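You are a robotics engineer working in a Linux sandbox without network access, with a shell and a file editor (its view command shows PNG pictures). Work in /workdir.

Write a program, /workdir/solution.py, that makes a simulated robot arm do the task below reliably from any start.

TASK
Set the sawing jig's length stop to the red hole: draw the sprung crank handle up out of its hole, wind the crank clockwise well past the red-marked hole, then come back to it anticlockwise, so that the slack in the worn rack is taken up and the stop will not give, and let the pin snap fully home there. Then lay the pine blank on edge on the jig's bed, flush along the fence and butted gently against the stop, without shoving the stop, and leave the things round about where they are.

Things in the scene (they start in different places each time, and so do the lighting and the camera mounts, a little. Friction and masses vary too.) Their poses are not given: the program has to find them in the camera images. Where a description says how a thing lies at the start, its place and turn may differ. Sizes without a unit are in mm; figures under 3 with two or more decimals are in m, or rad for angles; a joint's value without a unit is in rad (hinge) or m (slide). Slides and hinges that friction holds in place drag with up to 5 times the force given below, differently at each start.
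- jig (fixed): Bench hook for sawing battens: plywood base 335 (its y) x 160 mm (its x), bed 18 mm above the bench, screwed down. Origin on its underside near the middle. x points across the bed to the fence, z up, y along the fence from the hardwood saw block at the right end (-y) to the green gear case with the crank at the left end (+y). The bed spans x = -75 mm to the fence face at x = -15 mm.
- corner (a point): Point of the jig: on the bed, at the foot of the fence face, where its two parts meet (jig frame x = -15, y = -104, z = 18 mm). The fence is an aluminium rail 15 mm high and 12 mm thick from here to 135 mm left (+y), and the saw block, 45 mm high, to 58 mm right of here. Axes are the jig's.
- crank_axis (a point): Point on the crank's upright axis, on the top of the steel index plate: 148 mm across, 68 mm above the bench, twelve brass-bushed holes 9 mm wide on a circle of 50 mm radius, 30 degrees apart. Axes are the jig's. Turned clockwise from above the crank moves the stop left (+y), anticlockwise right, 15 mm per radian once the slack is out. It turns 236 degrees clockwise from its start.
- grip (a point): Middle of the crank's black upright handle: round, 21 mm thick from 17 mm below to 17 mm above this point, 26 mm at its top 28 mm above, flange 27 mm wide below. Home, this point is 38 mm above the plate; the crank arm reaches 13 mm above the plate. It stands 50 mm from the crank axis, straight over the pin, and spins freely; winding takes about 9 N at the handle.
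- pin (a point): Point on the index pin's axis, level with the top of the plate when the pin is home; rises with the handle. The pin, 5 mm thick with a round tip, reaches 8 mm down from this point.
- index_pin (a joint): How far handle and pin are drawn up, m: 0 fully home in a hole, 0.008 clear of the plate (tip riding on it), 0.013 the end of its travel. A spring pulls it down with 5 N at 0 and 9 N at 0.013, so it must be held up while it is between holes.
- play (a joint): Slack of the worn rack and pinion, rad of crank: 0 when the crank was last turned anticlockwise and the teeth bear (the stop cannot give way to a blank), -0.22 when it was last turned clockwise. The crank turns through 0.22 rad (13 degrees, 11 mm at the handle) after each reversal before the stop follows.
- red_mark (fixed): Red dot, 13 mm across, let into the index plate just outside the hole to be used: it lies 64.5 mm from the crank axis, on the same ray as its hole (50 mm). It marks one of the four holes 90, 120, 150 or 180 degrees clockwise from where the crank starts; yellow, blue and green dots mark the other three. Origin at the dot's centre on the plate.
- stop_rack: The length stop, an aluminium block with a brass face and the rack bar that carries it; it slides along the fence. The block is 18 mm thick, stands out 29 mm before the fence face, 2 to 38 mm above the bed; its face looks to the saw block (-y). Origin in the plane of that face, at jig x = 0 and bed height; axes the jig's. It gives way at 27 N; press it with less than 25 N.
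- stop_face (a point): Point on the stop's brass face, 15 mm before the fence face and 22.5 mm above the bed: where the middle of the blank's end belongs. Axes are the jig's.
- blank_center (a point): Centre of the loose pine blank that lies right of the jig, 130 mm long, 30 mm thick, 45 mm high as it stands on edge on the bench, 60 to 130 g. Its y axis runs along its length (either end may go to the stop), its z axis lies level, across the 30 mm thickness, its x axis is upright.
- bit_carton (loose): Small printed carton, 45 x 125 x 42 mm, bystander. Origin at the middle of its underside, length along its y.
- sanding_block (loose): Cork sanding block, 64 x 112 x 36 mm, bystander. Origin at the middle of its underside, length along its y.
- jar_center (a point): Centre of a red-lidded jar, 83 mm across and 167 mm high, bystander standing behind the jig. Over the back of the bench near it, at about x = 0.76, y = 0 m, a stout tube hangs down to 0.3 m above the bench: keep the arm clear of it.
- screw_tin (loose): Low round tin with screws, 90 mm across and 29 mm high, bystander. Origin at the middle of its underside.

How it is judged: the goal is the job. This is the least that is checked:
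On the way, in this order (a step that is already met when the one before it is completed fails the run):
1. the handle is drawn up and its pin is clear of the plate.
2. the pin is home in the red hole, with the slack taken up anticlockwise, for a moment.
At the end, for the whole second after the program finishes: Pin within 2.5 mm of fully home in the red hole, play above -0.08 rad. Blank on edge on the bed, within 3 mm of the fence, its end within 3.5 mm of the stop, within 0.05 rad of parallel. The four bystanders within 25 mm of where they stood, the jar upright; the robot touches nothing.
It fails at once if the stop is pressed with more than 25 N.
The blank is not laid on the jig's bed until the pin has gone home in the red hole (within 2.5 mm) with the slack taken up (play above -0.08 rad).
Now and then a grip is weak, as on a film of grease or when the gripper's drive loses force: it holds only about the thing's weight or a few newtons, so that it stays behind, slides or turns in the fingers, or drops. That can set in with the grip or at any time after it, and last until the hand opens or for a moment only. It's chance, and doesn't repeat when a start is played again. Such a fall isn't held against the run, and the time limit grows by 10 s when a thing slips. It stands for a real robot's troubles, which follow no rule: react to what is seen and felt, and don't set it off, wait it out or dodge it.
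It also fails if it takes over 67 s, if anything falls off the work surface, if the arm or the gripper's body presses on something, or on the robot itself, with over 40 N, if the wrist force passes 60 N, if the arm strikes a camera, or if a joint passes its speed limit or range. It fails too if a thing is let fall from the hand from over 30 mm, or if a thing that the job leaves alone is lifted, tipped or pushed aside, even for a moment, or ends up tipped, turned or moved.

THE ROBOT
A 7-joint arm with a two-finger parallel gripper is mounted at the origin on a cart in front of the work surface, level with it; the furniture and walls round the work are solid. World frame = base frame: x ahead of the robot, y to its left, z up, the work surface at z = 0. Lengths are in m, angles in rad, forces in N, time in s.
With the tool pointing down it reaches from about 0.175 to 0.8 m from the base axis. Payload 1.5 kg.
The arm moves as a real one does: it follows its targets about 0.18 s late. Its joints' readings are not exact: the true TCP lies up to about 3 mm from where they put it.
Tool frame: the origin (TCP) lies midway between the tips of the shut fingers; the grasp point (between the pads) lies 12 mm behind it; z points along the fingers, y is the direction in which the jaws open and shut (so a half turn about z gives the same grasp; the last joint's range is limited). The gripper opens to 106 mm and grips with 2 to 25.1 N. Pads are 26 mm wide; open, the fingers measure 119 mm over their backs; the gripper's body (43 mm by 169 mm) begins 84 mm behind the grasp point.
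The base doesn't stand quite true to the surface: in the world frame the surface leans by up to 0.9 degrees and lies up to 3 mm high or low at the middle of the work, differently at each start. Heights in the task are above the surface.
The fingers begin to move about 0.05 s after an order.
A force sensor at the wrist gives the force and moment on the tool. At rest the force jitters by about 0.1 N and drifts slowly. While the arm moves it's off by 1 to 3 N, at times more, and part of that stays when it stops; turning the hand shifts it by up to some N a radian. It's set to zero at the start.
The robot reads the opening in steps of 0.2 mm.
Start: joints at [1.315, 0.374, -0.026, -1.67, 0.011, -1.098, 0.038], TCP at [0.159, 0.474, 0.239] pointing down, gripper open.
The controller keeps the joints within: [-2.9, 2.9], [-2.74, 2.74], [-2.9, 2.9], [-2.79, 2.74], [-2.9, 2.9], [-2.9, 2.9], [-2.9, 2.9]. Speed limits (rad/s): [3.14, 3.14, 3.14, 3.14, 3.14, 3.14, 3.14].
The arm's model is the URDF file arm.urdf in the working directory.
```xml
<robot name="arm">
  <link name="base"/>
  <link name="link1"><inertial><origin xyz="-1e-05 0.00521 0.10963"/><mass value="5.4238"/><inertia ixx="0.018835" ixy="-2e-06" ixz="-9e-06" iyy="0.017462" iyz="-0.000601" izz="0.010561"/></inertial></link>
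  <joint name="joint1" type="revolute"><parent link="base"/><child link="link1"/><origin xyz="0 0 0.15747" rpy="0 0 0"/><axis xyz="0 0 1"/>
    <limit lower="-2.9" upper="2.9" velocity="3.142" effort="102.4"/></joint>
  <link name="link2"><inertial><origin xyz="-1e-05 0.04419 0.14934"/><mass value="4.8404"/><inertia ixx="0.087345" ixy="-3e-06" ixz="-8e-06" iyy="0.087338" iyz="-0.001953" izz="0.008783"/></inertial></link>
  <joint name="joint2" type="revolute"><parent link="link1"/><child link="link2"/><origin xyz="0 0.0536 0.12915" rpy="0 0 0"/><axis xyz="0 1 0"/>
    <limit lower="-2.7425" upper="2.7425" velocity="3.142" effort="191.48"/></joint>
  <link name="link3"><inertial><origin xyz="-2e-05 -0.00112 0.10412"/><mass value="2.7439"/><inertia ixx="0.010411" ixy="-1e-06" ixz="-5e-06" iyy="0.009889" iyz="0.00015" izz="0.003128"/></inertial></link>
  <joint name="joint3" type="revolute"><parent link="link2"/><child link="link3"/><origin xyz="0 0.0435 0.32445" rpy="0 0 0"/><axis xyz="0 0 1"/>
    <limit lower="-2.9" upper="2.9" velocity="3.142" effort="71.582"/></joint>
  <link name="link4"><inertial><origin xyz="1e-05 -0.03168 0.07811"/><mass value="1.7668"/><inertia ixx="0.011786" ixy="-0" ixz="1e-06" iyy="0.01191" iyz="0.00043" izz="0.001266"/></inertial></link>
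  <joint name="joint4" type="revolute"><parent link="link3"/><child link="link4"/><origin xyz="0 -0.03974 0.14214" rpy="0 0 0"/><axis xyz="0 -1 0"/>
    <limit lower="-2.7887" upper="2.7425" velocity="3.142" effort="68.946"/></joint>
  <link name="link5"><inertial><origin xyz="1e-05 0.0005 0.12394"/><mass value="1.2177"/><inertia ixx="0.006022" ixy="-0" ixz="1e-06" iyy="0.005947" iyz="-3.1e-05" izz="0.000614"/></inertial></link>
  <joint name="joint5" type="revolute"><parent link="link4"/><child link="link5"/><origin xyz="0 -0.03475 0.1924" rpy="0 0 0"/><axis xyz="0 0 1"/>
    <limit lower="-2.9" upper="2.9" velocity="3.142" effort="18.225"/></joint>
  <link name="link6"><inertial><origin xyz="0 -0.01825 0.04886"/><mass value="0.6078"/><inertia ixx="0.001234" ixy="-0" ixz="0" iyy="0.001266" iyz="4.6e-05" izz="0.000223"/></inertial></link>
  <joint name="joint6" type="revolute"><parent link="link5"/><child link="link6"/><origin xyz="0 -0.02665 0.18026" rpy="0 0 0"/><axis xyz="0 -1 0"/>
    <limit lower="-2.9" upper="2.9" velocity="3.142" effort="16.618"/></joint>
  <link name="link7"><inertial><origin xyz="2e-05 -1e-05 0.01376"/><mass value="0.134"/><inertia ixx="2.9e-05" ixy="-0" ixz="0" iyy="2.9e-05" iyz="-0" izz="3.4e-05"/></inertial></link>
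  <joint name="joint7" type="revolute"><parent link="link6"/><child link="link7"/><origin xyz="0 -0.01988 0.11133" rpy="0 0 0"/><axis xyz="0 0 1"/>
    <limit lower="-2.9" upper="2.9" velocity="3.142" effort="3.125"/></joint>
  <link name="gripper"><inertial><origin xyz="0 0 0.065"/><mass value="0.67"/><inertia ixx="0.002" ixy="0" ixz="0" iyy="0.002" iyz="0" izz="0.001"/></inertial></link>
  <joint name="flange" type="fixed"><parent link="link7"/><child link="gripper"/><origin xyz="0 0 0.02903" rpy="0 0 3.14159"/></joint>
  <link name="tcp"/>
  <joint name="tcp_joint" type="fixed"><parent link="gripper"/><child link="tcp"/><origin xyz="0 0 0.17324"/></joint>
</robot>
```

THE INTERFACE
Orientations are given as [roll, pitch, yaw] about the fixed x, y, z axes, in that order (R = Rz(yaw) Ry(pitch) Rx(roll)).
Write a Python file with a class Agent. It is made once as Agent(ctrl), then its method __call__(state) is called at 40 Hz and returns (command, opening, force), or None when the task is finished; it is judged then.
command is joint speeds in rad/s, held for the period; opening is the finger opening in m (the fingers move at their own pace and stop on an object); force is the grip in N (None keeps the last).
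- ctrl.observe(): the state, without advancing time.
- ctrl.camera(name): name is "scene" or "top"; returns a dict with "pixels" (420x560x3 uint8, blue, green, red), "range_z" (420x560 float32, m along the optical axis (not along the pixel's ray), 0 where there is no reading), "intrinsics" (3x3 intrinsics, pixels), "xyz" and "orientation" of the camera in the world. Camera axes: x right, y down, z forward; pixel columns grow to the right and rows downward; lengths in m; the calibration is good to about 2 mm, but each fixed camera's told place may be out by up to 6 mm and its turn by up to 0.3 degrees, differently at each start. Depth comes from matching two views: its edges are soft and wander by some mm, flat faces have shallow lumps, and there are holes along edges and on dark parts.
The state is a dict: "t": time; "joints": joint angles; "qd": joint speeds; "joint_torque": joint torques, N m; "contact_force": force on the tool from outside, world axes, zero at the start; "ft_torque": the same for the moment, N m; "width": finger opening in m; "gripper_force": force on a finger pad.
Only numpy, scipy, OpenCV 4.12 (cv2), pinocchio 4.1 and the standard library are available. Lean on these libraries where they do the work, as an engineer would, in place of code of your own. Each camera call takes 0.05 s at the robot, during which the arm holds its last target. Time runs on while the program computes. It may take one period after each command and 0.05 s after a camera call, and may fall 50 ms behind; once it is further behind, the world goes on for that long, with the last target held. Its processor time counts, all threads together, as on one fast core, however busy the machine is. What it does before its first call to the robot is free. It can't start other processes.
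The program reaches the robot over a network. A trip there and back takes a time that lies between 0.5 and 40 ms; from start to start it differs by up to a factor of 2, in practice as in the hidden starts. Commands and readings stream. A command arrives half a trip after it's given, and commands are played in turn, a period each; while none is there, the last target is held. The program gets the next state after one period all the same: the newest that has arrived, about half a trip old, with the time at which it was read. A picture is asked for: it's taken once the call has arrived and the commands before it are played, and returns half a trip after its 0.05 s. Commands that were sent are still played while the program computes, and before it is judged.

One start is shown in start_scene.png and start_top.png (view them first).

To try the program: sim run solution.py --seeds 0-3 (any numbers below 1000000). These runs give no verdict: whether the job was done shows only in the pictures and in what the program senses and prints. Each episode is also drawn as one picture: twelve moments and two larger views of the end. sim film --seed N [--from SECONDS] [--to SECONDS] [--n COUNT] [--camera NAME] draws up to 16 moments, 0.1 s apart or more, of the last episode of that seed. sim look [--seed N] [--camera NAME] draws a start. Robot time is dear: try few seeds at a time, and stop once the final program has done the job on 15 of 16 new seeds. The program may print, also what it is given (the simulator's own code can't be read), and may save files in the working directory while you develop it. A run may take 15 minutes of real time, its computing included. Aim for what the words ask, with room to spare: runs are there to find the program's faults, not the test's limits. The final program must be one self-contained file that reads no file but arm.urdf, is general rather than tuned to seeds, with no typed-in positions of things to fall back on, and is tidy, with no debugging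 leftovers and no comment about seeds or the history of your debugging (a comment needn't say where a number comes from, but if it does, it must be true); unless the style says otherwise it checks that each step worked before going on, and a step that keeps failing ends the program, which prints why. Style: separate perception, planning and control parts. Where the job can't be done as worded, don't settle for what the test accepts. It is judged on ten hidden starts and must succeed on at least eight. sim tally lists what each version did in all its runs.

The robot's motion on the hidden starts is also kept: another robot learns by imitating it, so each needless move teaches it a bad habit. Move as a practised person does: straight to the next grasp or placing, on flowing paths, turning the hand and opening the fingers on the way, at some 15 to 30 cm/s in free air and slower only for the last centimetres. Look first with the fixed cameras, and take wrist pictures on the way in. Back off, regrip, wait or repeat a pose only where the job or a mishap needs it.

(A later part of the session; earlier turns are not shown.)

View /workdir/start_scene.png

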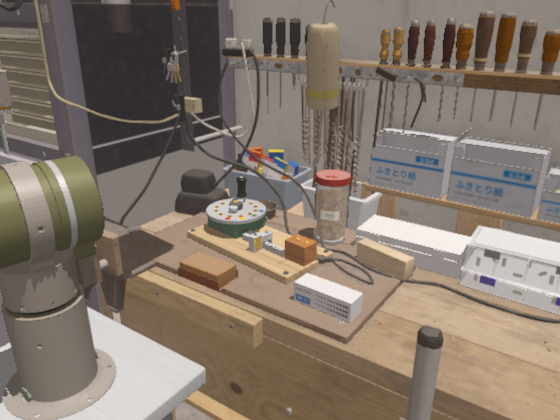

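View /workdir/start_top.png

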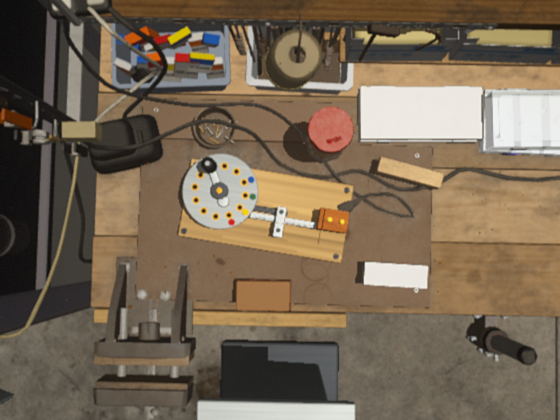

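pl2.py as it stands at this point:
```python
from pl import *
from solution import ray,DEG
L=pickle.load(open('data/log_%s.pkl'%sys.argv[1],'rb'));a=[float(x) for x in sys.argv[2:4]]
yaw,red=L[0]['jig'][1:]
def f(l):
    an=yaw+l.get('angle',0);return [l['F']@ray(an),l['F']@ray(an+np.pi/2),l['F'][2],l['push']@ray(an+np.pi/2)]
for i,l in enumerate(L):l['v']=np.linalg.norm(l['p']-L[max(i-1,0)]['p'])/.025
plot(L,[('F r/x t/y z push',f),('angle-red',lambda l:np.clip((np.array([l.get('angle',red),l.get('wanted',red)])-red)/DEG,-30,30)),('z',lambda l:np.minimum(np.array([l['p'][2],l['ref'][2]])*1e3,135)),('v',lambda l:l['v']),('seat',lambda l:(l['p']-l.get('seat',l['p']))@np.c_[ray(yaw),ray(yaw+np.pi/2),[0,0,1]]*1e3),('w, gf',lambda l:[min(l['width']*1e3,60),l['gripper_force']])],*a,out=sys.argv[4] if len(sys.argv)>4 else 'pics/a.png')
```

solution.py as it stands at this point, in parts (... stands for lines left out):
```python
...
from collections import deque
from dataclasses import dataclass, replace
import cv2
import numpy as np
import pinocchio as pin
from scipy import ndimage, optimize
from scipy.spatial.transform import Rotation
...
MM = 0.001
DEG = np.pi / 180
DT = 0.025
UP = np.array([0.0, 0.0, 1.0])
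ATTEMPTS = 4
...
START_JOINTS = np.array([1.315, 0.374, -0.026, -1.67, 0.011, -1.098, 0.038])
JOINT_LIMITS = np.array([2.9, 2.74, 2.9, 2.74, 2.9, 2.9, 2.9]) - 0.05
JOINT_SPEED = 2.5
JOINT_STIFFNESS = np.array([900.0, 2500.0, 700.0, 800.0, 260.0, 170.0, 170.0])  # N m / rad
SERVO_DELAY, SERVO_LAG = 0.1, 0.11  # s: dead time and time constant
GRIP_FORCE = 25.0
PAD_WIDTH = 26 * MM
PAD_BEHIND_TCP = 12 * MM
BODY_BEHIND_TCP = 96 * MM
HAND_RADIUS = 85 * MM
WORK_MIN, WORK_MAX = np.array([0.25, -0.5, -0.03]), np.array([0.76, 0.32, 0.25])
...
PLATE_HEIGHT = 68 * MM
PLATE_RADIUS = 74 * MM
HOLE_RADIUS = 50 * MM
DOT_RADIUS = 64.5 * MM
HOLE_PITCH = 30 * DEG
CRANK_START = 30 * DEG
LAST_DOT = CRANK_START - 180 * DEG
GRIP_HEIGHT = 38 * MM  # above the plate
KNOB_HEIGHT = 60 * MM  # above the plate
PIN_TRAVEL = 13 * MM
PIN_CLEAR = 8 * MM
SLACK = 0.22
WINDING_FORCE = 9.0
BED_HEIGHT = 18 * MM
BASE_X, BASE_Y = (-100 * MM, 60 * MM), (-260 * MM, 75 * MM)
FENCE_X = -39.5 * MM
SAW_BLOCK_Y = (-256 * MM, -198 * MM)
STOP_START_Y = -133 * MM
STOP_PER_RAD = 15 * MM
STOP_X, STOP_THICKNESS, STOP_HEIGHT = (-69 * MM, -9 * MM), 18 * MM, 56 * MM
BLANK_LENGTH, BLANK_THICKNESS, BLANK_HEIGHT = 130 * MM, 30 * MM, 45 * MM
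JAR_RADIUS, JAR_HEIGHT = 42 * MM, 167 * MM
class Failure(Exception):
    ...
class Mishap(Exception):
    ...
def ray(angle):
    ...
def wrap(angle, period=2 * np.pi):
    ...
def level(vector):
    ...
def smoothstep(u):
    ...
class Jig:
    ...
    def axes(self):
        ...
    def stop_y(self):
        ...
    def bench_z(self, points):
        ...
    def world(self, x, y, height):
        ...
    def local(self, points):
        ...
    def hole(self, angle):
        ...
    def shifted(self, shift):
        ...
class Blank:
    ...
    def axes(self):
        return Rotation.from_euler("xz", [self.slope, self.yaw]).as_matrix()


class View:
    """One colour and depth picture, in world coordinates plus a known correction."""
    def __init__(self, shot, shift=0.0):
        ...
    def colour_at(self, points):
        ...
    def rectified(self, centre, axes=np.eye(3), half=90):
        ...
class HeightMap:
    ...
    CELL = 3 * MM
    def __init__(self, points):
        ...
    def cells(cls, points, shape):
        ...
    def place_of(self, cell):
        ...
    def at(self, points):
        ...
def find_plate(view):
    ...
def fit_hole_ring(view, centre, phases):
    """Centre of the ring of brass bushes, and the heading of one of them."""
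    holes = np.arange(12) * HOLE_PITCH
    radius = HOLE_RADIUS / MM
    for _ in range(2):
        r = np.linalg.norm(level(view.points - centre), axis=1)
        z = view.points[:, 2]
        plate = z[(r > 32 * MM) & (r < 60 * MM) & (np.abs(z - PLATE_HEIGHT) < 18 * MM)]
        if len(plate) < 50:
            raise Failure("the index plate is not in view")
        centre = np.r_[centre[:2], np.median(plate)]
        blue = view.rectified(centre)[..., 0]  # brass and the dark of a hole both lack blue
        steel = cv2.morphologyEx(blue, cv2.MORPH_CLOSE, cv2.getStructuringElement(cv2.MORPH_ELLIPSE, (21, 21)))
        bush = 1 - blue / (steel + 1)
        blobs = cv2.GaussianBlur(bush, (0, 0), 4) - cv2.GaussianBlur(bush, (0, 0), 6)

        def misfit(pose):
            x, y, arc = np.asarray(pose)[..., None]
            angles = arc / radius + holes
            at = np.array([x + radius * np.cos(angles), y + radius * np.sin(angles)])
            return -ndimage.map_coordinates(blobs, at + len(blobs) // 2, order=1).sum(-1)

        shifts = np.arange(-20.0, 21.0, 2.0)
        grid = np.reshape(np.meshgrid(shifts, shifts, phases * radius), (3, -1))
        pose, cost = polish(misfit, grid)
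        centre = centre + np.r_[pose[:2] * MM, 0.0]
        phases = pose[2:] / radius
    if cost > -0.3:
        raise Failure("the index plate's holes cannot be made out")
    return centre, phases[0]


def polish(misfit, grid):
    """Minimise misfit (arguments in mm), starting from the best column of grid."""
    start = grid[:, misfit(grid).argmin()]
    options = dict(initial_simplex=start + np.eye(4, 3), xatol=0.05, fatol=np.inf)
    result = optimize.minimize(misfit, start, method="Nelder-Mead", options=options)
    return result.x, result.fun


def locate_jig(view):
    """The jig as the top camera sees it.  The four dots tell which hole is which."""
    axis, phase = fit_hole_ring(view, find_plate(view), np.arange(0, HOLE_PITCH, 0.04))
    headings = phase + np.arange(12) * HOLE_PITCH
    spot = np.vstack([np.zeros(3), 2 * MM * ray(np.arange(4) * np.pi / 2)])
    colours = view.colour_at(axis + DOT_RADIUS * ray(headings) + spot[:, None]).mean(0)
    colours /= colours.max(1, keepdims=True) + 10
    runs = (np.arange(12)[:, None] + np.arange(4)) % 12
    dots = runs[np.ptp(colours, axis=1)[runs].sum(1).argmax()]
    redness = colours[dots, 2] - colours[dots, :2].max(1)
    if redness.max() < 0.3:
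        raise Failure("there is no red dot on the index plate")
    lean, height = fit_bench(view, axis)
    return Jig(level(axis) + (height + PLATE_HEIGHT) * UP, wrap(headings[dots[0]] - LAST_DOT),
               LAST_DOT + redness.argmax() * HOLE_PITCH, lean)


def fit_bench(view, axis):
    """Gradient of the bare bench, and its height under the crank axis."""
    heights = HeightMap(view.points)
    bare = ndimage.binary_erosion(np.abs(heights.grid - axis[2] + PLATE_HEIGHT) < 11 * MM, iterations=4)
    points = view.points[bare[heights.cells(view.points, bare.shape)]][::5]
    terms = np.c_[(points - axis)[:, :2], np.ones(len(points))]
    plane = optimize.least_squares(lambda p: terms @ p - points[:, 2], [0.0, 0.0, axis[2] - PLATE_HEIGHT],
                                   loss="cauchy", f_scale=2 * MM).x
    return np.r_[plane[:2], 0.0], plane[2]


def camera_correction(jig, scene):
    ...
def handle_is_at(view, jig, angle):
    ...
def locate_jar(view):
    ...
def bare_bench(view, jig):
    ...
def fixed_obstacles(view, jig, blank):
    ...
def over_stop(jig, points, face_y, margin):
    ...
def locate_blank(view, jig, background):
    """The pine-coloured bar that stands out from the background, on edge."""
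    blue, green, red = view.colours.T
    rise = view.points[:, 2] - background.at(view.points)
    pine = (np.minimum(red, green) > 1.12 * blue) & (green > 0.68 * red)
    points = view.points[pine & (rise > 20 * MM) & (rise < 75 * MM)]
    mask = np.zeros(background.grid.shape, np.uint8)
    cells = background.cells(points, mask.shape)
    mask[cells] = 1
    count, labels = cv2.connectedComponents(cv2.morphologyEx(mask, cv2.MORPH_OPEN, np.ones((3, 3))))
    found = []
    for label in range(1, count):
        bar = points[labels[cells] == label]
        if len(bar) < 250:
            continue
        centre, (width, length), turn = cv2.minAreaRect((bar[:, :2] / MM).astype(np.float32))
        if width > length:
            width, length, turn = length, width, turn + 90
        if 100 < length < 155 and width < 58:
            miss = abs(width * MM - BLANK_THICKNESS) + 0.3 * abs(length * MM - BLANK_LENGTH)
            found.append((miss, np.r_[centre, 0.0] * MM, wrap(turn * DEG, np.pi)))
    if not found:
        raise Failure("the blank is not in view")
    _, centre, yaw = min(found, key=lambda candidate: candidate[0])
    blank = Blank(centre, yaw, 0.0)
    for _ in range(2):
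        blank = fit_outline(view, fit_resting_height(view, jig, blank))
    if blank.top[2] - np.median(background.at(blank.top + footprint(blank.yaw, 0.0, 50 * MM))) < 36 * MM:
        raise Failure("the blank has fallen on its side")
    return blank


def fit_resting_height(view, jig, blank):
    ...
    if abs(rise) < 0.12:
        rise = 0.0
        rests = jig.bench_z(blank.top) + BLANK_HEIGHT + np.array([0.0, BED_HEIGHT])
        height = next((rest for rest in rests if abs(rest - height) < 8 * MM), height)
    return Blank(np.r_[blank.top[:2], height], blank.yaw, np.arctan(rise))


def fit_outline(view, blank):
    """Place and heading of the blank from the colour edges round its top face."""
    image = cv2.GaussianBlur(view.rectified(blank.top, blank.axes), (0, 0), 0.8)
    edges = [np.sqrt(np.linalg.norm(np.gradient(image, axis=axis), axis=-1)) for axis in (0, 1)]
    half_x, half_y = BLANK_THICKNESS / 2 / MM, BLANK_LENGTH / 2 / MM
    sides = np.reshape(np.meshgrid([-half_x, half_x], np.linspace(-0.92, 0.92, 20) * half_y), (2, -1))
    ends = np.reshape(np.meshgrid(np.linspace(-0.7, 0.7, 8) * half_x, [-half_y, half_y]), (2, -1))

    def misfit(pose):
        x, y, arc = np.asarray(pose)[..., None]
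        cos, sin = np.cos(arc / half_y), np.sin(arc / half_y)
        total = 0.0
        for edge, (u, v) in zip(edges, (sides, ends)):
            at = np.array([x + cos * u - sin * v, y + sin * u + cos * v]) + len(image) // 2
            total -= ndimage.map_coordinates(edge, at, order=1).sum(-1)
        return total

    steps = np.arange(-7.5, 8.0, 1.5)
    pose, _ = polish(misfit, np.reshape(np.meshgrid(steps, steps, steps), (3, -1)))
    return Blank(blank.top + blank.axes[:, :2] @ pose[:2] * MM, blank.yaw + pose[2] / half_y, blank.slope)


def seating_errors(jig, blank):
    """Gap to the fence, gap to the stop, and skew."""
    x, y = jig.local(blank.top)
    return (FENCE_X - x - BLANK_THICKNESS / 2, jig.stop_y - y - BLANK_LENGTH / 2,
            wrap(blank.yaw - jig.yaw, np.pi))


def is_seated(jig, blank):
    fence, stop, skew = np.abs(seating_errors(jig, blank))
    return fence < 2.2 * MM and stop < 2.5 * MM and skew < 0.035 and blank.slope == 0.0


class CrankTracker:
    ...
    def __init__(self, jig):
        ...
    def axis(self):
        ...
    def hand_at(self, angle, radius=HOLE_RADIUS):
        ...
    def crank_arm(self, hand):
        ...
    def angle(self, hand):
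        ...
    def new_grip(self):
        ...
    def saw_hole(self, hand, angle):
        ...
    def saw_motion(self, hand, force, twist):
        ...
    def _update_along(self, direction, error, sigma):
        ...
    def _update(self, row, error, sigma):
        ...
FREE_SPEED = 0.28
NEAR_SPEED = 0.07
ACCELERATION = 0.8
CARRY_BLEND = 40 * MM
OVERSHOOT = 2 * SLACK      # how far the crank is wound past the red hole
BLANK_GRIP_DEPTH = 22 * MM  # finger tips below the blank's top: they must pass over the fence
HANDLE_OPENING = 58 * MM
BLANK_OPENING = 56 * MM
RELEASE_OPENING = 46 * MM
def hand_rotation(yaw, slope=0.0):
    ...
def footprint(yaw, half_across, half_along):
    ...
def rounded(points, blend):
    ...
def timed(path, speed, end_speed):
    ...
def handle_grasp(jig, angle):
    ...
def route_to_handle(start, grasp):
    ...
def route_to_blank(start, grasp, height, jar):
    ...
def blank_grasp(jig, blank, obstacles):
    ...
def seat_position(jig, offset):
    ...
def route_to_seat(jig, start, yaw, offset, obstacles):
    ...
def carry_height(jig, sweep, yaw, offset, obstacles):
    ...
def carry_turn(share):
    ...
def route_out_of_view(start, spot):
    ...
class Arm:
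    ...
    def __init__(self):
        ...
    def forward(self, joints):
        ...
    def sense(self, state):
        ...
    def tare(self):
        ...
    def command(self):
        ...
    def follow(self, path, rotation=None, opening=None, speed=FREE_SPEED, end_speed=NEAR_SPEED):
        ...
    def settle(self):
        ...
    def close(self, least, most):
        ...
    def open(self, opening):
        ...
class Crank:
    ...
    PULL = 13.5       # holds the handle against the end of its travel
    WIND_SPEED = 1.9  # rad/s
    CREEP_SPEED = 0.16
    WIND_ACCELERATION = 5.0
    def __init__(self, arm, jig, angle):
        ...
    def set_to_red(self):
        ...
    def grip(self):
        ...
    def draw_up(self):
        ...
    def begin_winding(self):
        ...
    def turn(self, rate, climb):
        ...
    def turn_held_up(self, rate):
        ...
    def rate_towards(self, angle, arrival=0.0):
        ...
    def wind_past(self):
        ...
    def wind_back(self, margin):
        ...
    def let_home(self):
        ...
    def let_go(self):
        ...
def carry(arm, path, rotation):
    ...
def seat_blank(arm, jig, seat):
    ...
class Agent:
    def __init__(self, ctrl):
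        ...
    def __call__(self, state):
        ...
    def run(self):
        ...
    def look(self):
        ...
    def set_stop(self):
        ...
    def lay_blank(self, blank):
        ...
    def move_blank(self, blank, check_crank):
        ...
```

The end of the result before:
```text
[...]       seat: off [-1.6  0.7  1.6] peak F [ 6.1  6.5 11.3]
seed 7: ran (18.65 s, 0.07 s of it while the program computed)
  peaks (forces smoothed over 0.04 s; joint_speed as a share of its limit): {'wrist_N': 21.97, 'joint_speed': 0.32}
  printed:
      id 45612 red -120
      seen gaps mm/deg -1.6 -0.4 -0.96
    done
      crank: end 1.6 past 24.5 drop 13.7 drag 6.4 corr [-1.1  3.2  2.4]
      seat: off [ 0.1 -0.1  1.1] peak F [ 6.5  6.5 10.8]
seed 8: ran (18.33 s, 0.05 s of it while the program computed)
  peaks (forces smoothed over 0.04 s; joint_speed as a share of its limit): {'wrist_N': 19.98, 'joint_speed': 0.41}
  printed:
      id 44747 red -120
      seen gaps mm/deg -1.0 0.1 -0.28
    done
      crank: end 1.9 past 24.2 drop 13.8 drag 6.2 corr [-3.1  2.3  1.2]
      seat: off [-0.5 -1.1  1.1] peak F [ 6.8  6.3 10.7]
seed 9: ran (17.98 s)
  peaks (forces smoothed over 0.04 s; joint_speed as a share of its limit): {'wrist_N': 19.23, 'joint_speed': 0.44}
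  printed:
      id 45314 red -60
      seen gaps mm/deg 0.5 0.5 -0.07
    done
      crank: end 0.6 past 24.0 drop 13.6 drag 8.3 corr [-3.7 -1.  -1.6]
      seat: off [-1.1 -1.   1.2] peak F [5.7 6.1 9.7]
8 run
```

```bash
cd /workdir; python3 pl2.py 47908 8 30 pics/b.png; cat > t3.py <<'E'
import sys,pickle,glob
from solution import *
ims=[]
for k in sys.argv[1:]:
    S=pickle.load(open(f'data/shots_{k}.pkl','rb'));v=View(S[0][1]);j=locate_jig(v);b=locate_blank(v,j,bare_bench(v,j));ob=fixed_obstacles(v,j,b)
    v=View(S[-1][1])
    try:b=locate_blank(v,j,ob)
    except Failure as e:print(k,e)
    print(k,(np.array(seating_errors(j,b))*[1e3,1e3,1/DEG]).round(1))
    c=j.world(FENCE_X-.015,j.stop_y-.065,.063);im=cv2.resize(v.rectified(c,j.axes,80).clip(0,255).astype(np.uint8),None,fx=4,fy=4,interpolation=cv2.INTER_CUBIC)
    P=np.array([(b.top+b.axes@[x*.015,y*.065,0]-c)@j.axes[:,[1,0]] for x,y in((1,1),(1,-1),(-1,-1),(-1,1))])*4e3+321.5
    for p in P:cv2.circle(im,tuple(p.round().astype(int)),2,(0,0,255),-1)
    ims.append(im[200:450][::-1,::-1])
while len(ims)%3:ims.append(ims[0]*0)
cv2.imwrite('pics/a.png',np.vstack([np.hstack(ims[i:i+3]) for i in range(0,len(ims),3)]))
E
python3 t3.py 46519 44711 44500 47908 44161 46424 45612 44747 45314; sim film --seed 4 --from 10.6 --to 13.6 --n 16
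```

View /workdir/pics/a.png

View /workdir/pics/b.png

```text
46519 [-0.2  0.2 -1.1]
44711 [-0.3 -0.8 -1.9]
44500 [-0.7  0.6 -1. ]
47908 [-1.  -0.5 -0.6]
44161 [-1.2 -0.3 -0.9]
46424 [-0.8 -0.1 -0.2]
45612 [-1.6 -0.3 -0.7]
44747 [-1.   0.5  0.2]
45314 [0.6 0.3 0.1]
picture: /workdir/pics/part_0_4.png
```

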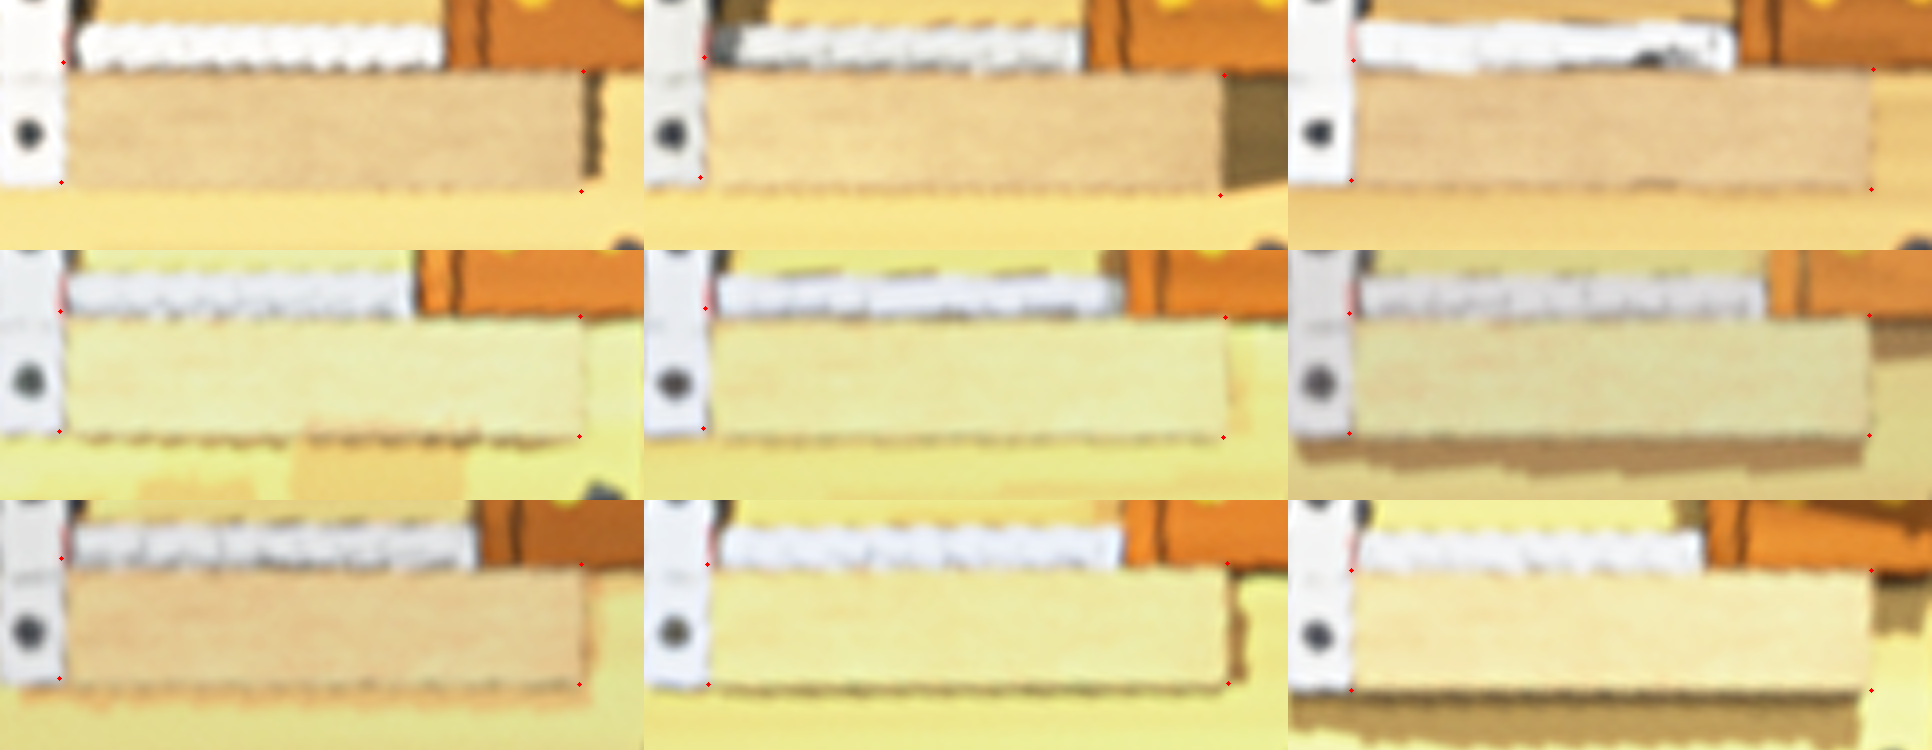

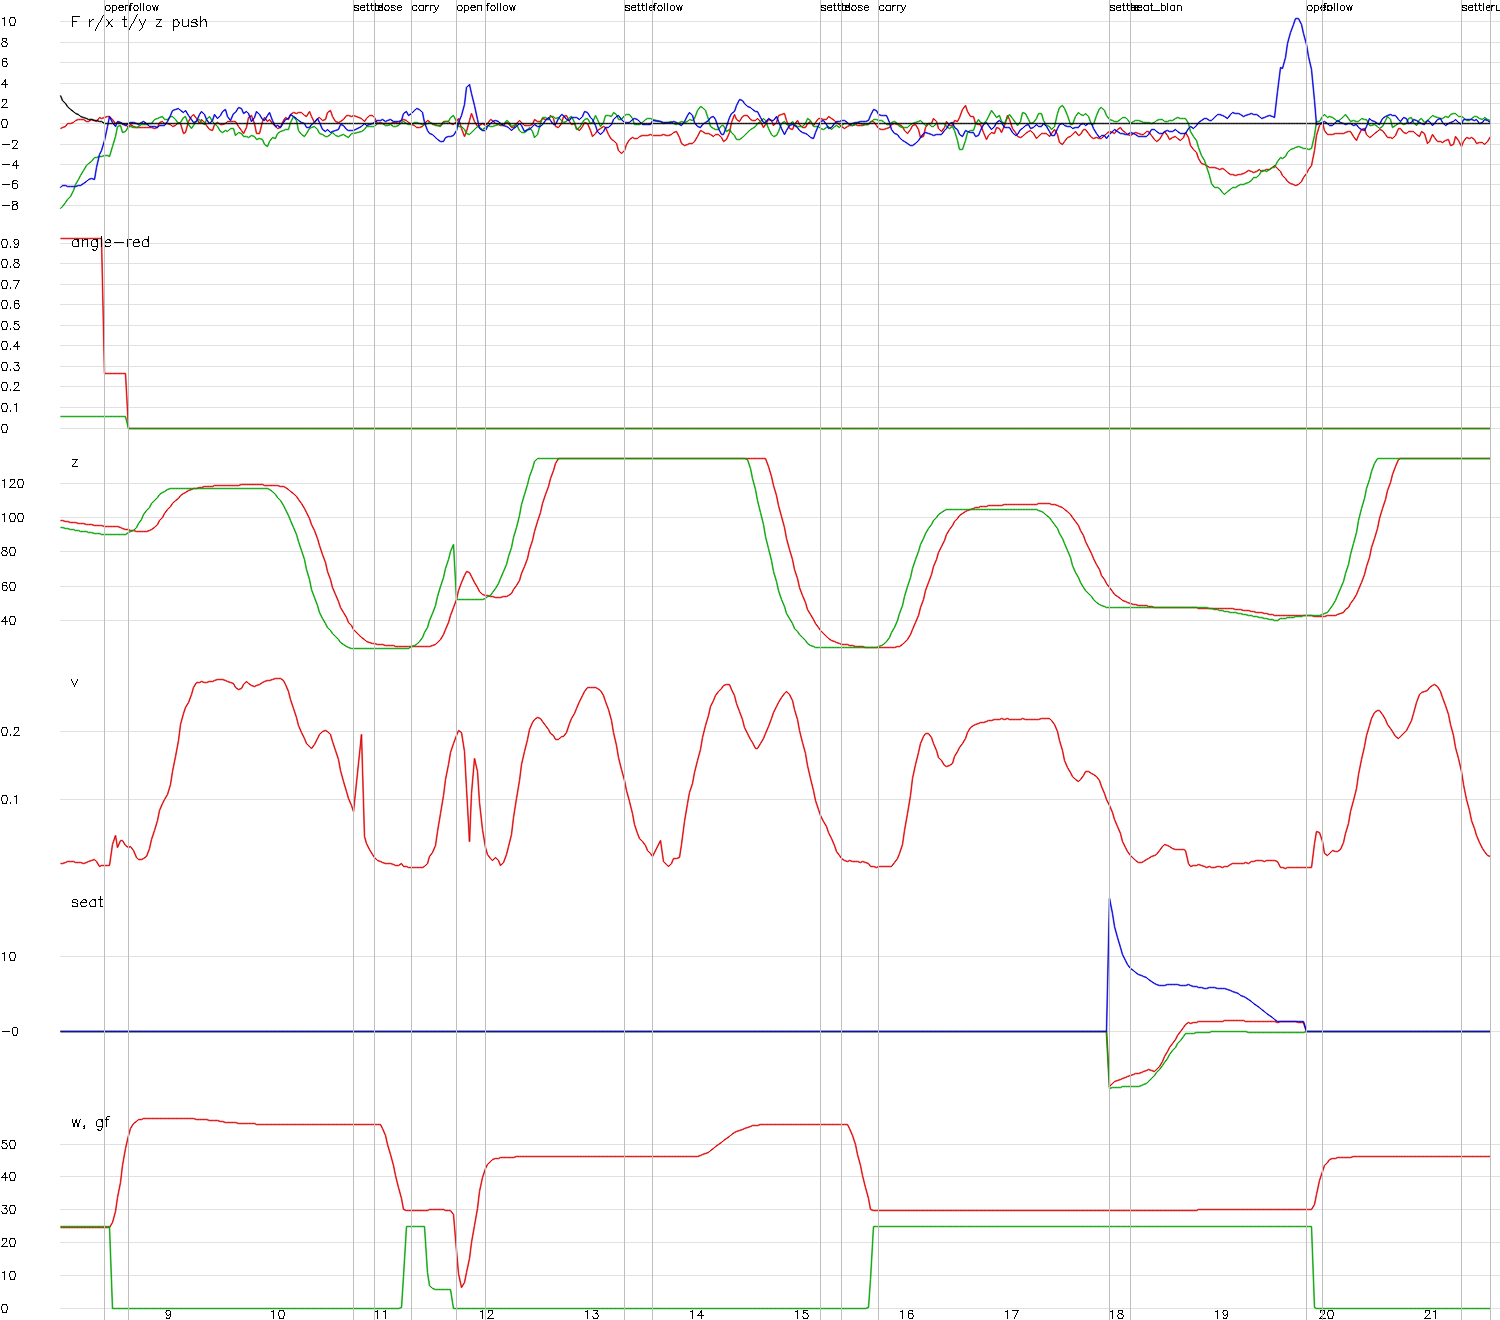

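```bash
cd /workdir; python3 - <<'E'
s=open('solution.py').read()
def R(a,b,n=1):
    global s
    assert s.count(a)>=1,a
    s=s.replace(a,b)
a=s.index('    """Place and heading of the blank from');b=s.index("    steps = np.arange(-7.5")
s=s[:a]+'''    """Place and heading of the blank: the rectangle at whose rim the colour of its top face ends."""
    image = cv2.GaussianBlur(view.rectified(blank.top, blank.axes), (0, 0), 0.6)
    middle = len(image) // 2
    pine = np.median(image[middle - 6:middle + 7, middle - 50:middle + 51], axis=(0, 1))
    unlike = np.tanh(np.linalg.norm(image - pine, axis=-1) / 45)
    half_x, half_y = BLANK_THICKNESS / 2 / MM, BLANK_LENGTH / 2 / MM

    def rim(grow):
        sides = np.meshgrid([-half_x - grow, half_x + grow], np.linspace(-0.92, 0.92, 24) * half_y)
        ends = np.meshgrid(np.linspace(-0.7, 0.7, 8) * half_x, [-half_y - grow, half_y + grow])
        return np.c_[np.reshape(sides, (2, -1)), np.reshape(ends, (2, -1))]

    inner, outer = rim(-1.5), rim(1.0)

    def misfit(pose):
        x, y, arc = np.asarray(pose)[..., None]
        cos, sin = np.cos(arc / half_y), np.sin(arc / half_y)
        inside, outside = (
            ndimage.map_coordinates(unlike, [middle + x + cos * u - sin * v, middle + y + sin * u + cos * v], order=1)
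            for u, v in (inner, outer))
        return (inside - outside).sum(-1)

'''+s[b:]
R('''    fence, stop, skew = np.abs(seating_errors(jig, blank))
    return fence < 2.2 * MM and stop < 2.5 * MM and skew < 0.035 and blank.slope == 0.0''',
'''    fence, stop, skew = np.abs(seating_errors(jig, blank))
    return fence < 2.4 * MM and stop < 2.7 * MM and skew < 0.035 and blank.slope == 0.0''')
open('solution.py','w').write(s)
E
python3 t3.py 46519 48196 44711 44500 47908 44161 46424 45612 44747 45314; cp pics/a.png pics/b.png; python3 t1.py | cut -c1-110
```

View /workdir/pics/b.png

```text
46519 [ 2.3  0.1 -0.1]
48196 [-1.2  1.2 -0.3]
44711 [ 2.8 -1.  -1. ]
44500 [-0.4  1.  -0.8]
47908 [-1.3 -0.   0. ]
44161 [-0.5  0.6 -1.3]
46424 [-1.3 -0.5 -0.1]
45612 [-0.  -0.2 -1.3]
44747 [-0.9  0.1  0.3]
45314 [-0.3  0.3 -0.2]
0 True -90 [ 684. -106.    0.] [ 435.8 -266.2   46.8] -21.5 0.0 [ 0.3  0.2 -0. ] -0.2 lean [-0.33  0.37] 71.5 
1 True -60 [ 680. -110.    0.] [ 428.7 -266.4   46.9] -13.3 0.0 [ 0.2 -0.  -0. ] 0.5 lean [-0.98  0.09] 68.8 -
2 True -90 [675. -55.   0.] [ 631.6 -253.3   44.2] 1.5 0.0 [ 0.1 -0.2 -0. ] -0.1 lean [0.49 0.59] 70.2 -7.7 of
3 True -90 [669. -87.   0.] [ 461.  -260.1   43.2] 26.9 0.0 [ 0.1 -0.3 -0. ] 0.0 lean [ 0.84 -0.03] 67.1 -2.4 
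4 True -60 [677. -85.   0.] [ 620.1 -267.4   45.8] 25.3 0.0 [-0.3  0.5  0. ] 0.3 lean [-0.17 -0.23] 67.4 6.4 o
5 True -120 [ 685. -103.    0.] [ 461.3 -249.9   39.7] -16.3 0.0 [-0.2 -0.6  0. ] 0.0 lean [-0.11  0.7 ] 67.8 
6 True -120 [684. -93.   0.] [ 614.  -269.1   46.9] -21.3 0.0 [ 0.1  0.1 -0. ] -0.1 lean [-0.39  0.09] 71.0 -6
7 True -120 [ 679. -110.    0.] [ 505.4 -236.6   41. ] -9.3 0.0 [-0.  -0.1 -0. ] 0.1 lean [0.85 0.63] 69.6 -3.
8 True -120 [ 686. -107.    0.] [ 459.7 -252.2   46.6] -20.1 0.0 [-0.1 -0.3 -0. ] -0.2 lean [-0.13 -0.17] 68.1
9 True -60 [691. -85.   0.] [ 626.7 -255.6   46.6] 6.5 0.0 [-0.   0.4  0. ] 0.1 lean [-0.11 -0.22] 68.1 3.3 of
10 True -90 [673. -74.   0.] [ 618.  -242.7   42.1] 19.9 0.0 [ 0.1 -0.1 -0. ] -0.1 lean [-0.61  0.56] 69.4 2.1
11 True -120 [ 671. -105.    0.] [ 464.8 -257.2   42.7] -17.4 0.0 [ 0.9 -0.8  0. ] 1.3 lean [ 0.52 -0.23] 65.1
```

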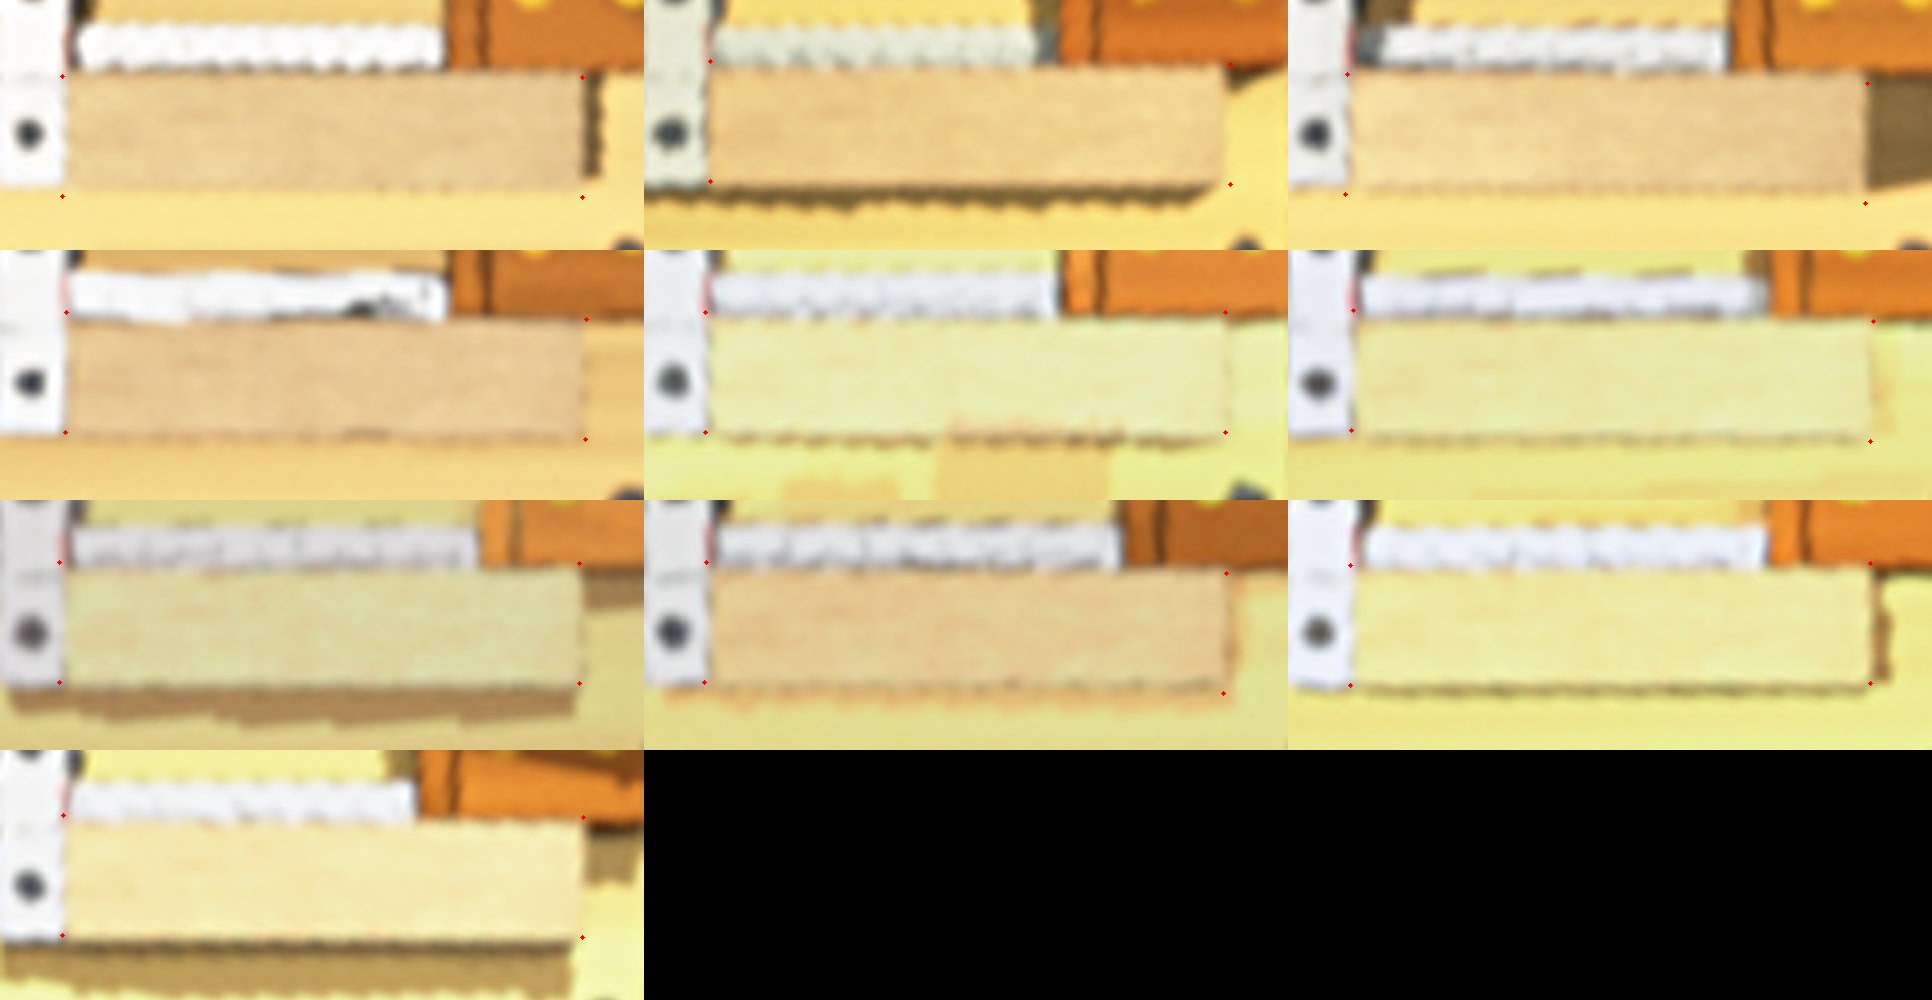

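```bash
cd /workdir; python3 - <<'E'
s=open('solution.py').read()
def R(a,b,n=1):
    global s
    assert s.count(a)>=1,a
    s=s.replace(a,b)
a=s.index('def fit_outline');b=s.index("def seating_errors")
s=s[:a]+'''def blank_rim():
    """Points round the blank's top face, in its own axes, and their outward normals."""
    half = np.array([BLANK_THICKNESS, BLANK_LENGTH]) / 2
    sides = [(side, along) for side in (-1, 1) for along in np.linspace(-0.92, 0.92, 24)]
    ends = [(across, end) for end in (-1, 1) for across in np.linspace(-0.7, 0.7, 8)]
    unit = np.array(sides + ends)
    return unit * half, np.trunc(unit)


def search_outline(view, blank):
    """Move the blank to where its rim lies on the strongest colour edges."""
    image = cv2.GaussianBlur(view.rectified(blank.top, blank.axes), (0, 0), 0.8)
    edges = np.sqrt(np.linalg.norm(np.gradient(image, axis=(0, 1)), axis=-1))
    points, normals = blank_rim()
    u, v = points.T
    steps = np.arange(-7.5, 8.0, 1.5) * MM
    x, y, turn = np.reshape(np.meshgrid(steps, steps, steps / (BLANK_LENGTH / 2)), (3, -1, 1))
    rows, columns = np.rint(np.array([x + u - turn * v, y + v + turn * u]) / MM).astype(int) + len(image) // 2
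    best = edges[np.abs(normals).argmax(1), rows, columns].sum(1).argmax()
    return blank.moved(x[best, 0], y[best, 0], turn[best, 0])


def fit_outline(view, blank):
    """Fit the rim to the points at which the top face's colour is half gone."""
    points, normals = blank_rim()
    reach = np.arange(-4.5, 3.1, 0.25) * MM
    profiles = view.colour_at(blank.top + (points[:, None] + reach[:, None] * normals[:, None]) @ blank.axes[:, :2].T)
    change = np.linalg.norm(profiles - profiles[:, :3].mean(1, keepdims=True), axis=-1)
    offsets = reach[(change > 0.5 * change.max(1, keepdims=True)).argmax(1)]
    lever = points[:, 0] * normals[:, 1] - points[:, 1] * normals[:, 0]
    terms = np.c_[normals, lever, np.ones(len(points))]  # the last term takes up blur
    return blank.moved(*robust_fit(terms, offsets, 0.7 * MM)[:3])


'''+s[b:]
R('''        blank = fit_outline(view, fit_resting_height(view, jig, blank))
''','''        blank = fit_outline(view, search_outline(view, fit_resting_height(view, jig, blank)))
    blank = fit_outline(view, blank)
''')
R('''        return Rotation.from_euler("xz", [self.slope, self.yaw]).as_matrix()
''','''        return Rotation.from_euler("xz", [self.slope, self.yaw]).as_matrix()

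    def moved(self, across, along, turn):
        return Blank(self.top + self.axes @ [across, along, 0.0], self.yaw + turn, self.slope)
''')
R('''    plane = optimize.least_squares(lambda p: terms @ p - points[:, 2], [0.0, 0.0, axis[2] - PLATE_HEIGHT],
                                   loss="cauchy", f_scale=2 * MM).x
''','''    plane = robust_fit(terms, points[:, 2], 2 * MM)
''')
a=s.index("def polish");b=s.index("def locate_jig")
s=s[:a]+'''def robust_fit(terms, values, scale):
    """Linear least squares that discounts values further off than scale."""
    start = np.linalg.lstsq(terms, values, rcond=None)[0]
    return optimize.least_squares(lambda p: (terms @ p - values) / scale, start, lambda p: terms / scale,
                                  loss="cauchy").x


'''+s[b:]
R('''        pose, cost = polish(misfit, grid)
        centre = centre + np.r_[pose[:2] * MM, 0.0]
        phases = pose[2:] / radius
    if cost > -0.3:''','''        start = grid[:, misfit(grid).argmin()]
        fit = optimize.minimize(misfit, start, method="Nelder-Mead",
                                options=dict(initial_simplex=start + np.eye(4, 3), xatol=0.05, fatol=np.inf))
        centre = centre + np.r_[fit.x[:2] * MM, 0.0]
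        phases = fit.x[2:] / radius
    if fit.fun > -0.5:''')
open('solution.py','w').write(s)
E
python3 t3.py 46519 48196 44711 44500 47908 44161 46424 45612 44747 45314; cp pics/a.png pics/b.png; python3 t1.py | head -12
```

```text
46519 [ 0.6  0.4 -0.8]
48196 [-0.4  0.1  0.1]
44711 [ 0.1 -0.1 -0. ]
44500 [-0.6  0.1 -0.5]
47908 [-0.4  0.1 -0.2]
44161 [-0.2  0.3  0.1]
46424 [ 0.  -0.2 -0. ]
45612 [-0.7  0.1 -0.2]
44747 [-0.5  0.6  0.1]
45314 [ 0.6  0.3 -0.2]
0 True -90 [ 684. -106.    0.] [ 435.6 -265.2   46.8] -21.8 0.0 [-0.  0.  0.] 0.0 lean [-0.33  0.37] 71.5 -4.0 off 1 h 43 [0.134 0.022 0.026 2.15 ]
1 True -60 [ 680. -110.    0.] [ 428.2 -264.8   46.9] -12.6 0.0 [-0.  0.  0.] 0.0 lean [-0.98  0.09] 68.8 -3.0 off 6 h 39 [0.155 0.022 0.019 2.45 ]
2 True -90 [675. -55.   0.] [ 630.6 -253.3   44.2] 0.5 0.0 [ 0. -0.  0.] 0.1 lean [0.49 0.59] 70.2 -7.7 off 1 h 85 [0.143 0.024 0.026 2.1  ]
3 True -90 [669. -87.   0.] [ 461.5 -258.9   43.2] 27.3 0.0 [-0. -0.  0.] -0.0 lean [ 0.84 -0.03] 67.1 -2.4 off 1 h 35 [0.16  0.025 0.016 2.15 ]
4 True -60 [677. -85.   0.] [ 619.1 -267.    45.8] 25.1 0.0 [-0.  0. -0.] 0.1 lean [-0.17 -0.23] 67.4 6.4 off 6 h 82 [0.172 0.028 0.026 2.125]
5 True -120 [ 685. -103.    0.] [ 460.6 -249.    39.7] -16.2 0.0 [0. 0. 0.] -0.0 lean [-0.11  0.7 ] 67.8 2.8 off 1 h 33 [0.159 0.027 0.022 2.3  ]
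6 True -120 [684. -93.   0.] [ 613.1 -267.5   46.9] -21.5 0.0 [0. 0. 0.] 0.0 lean [-0.39  0.09] 71.0 -6.0 off 1 h 87 [0.166 0.027 0.025 2.325]
7 True -120 [ 679. -110.    0.] [ 504.5 -234.9   41. ] -9.1 0.0 [-0.  0. -0.] 0.0 lean [0.85 0.63] 69.6 -3.4 off 1 h 36 [0.17  0.029 0.024 2.25 ]
8 True -120 [ 686. -107.    0.] [ 459.  -251.6   46.6] -20.0 0.0 [-0.  -0.1  0. ] 0.0 lean [-0.13 -0.17] 68.1 -1.6 off 1 h 37 [0.169 0.026 0.024 2.325]
9 True -60 [691. -85.   0.] [ 625.7 -255.3   46.6] 6.6 0.0 [-0. -0.  0.] 0.0 lean [-0.11 -0.22] 68.1 3.3 off 6 h 41 [0.165 0.027 0.024 2.375]
10 True -90 [673. -74.   0.] [ 617.3 -241.6   42.2] 20.1 0.0 [0. 0. 0.] 0.0 lean [-0.61  0.56] 69.4 2.1 off 1 h 78 [0.165 0.028 0.026 2.175]
11 True -120 [ 671. -105.    0.] [ 464.9 -257.6   42.7] -16.8 0.0 [ 0. -0. -0.] 0.0 lean [ 0.52 -0.23] 65.1 4.4 off 1 h 34 [0.17  0.031 0.019 2.05 ]
```

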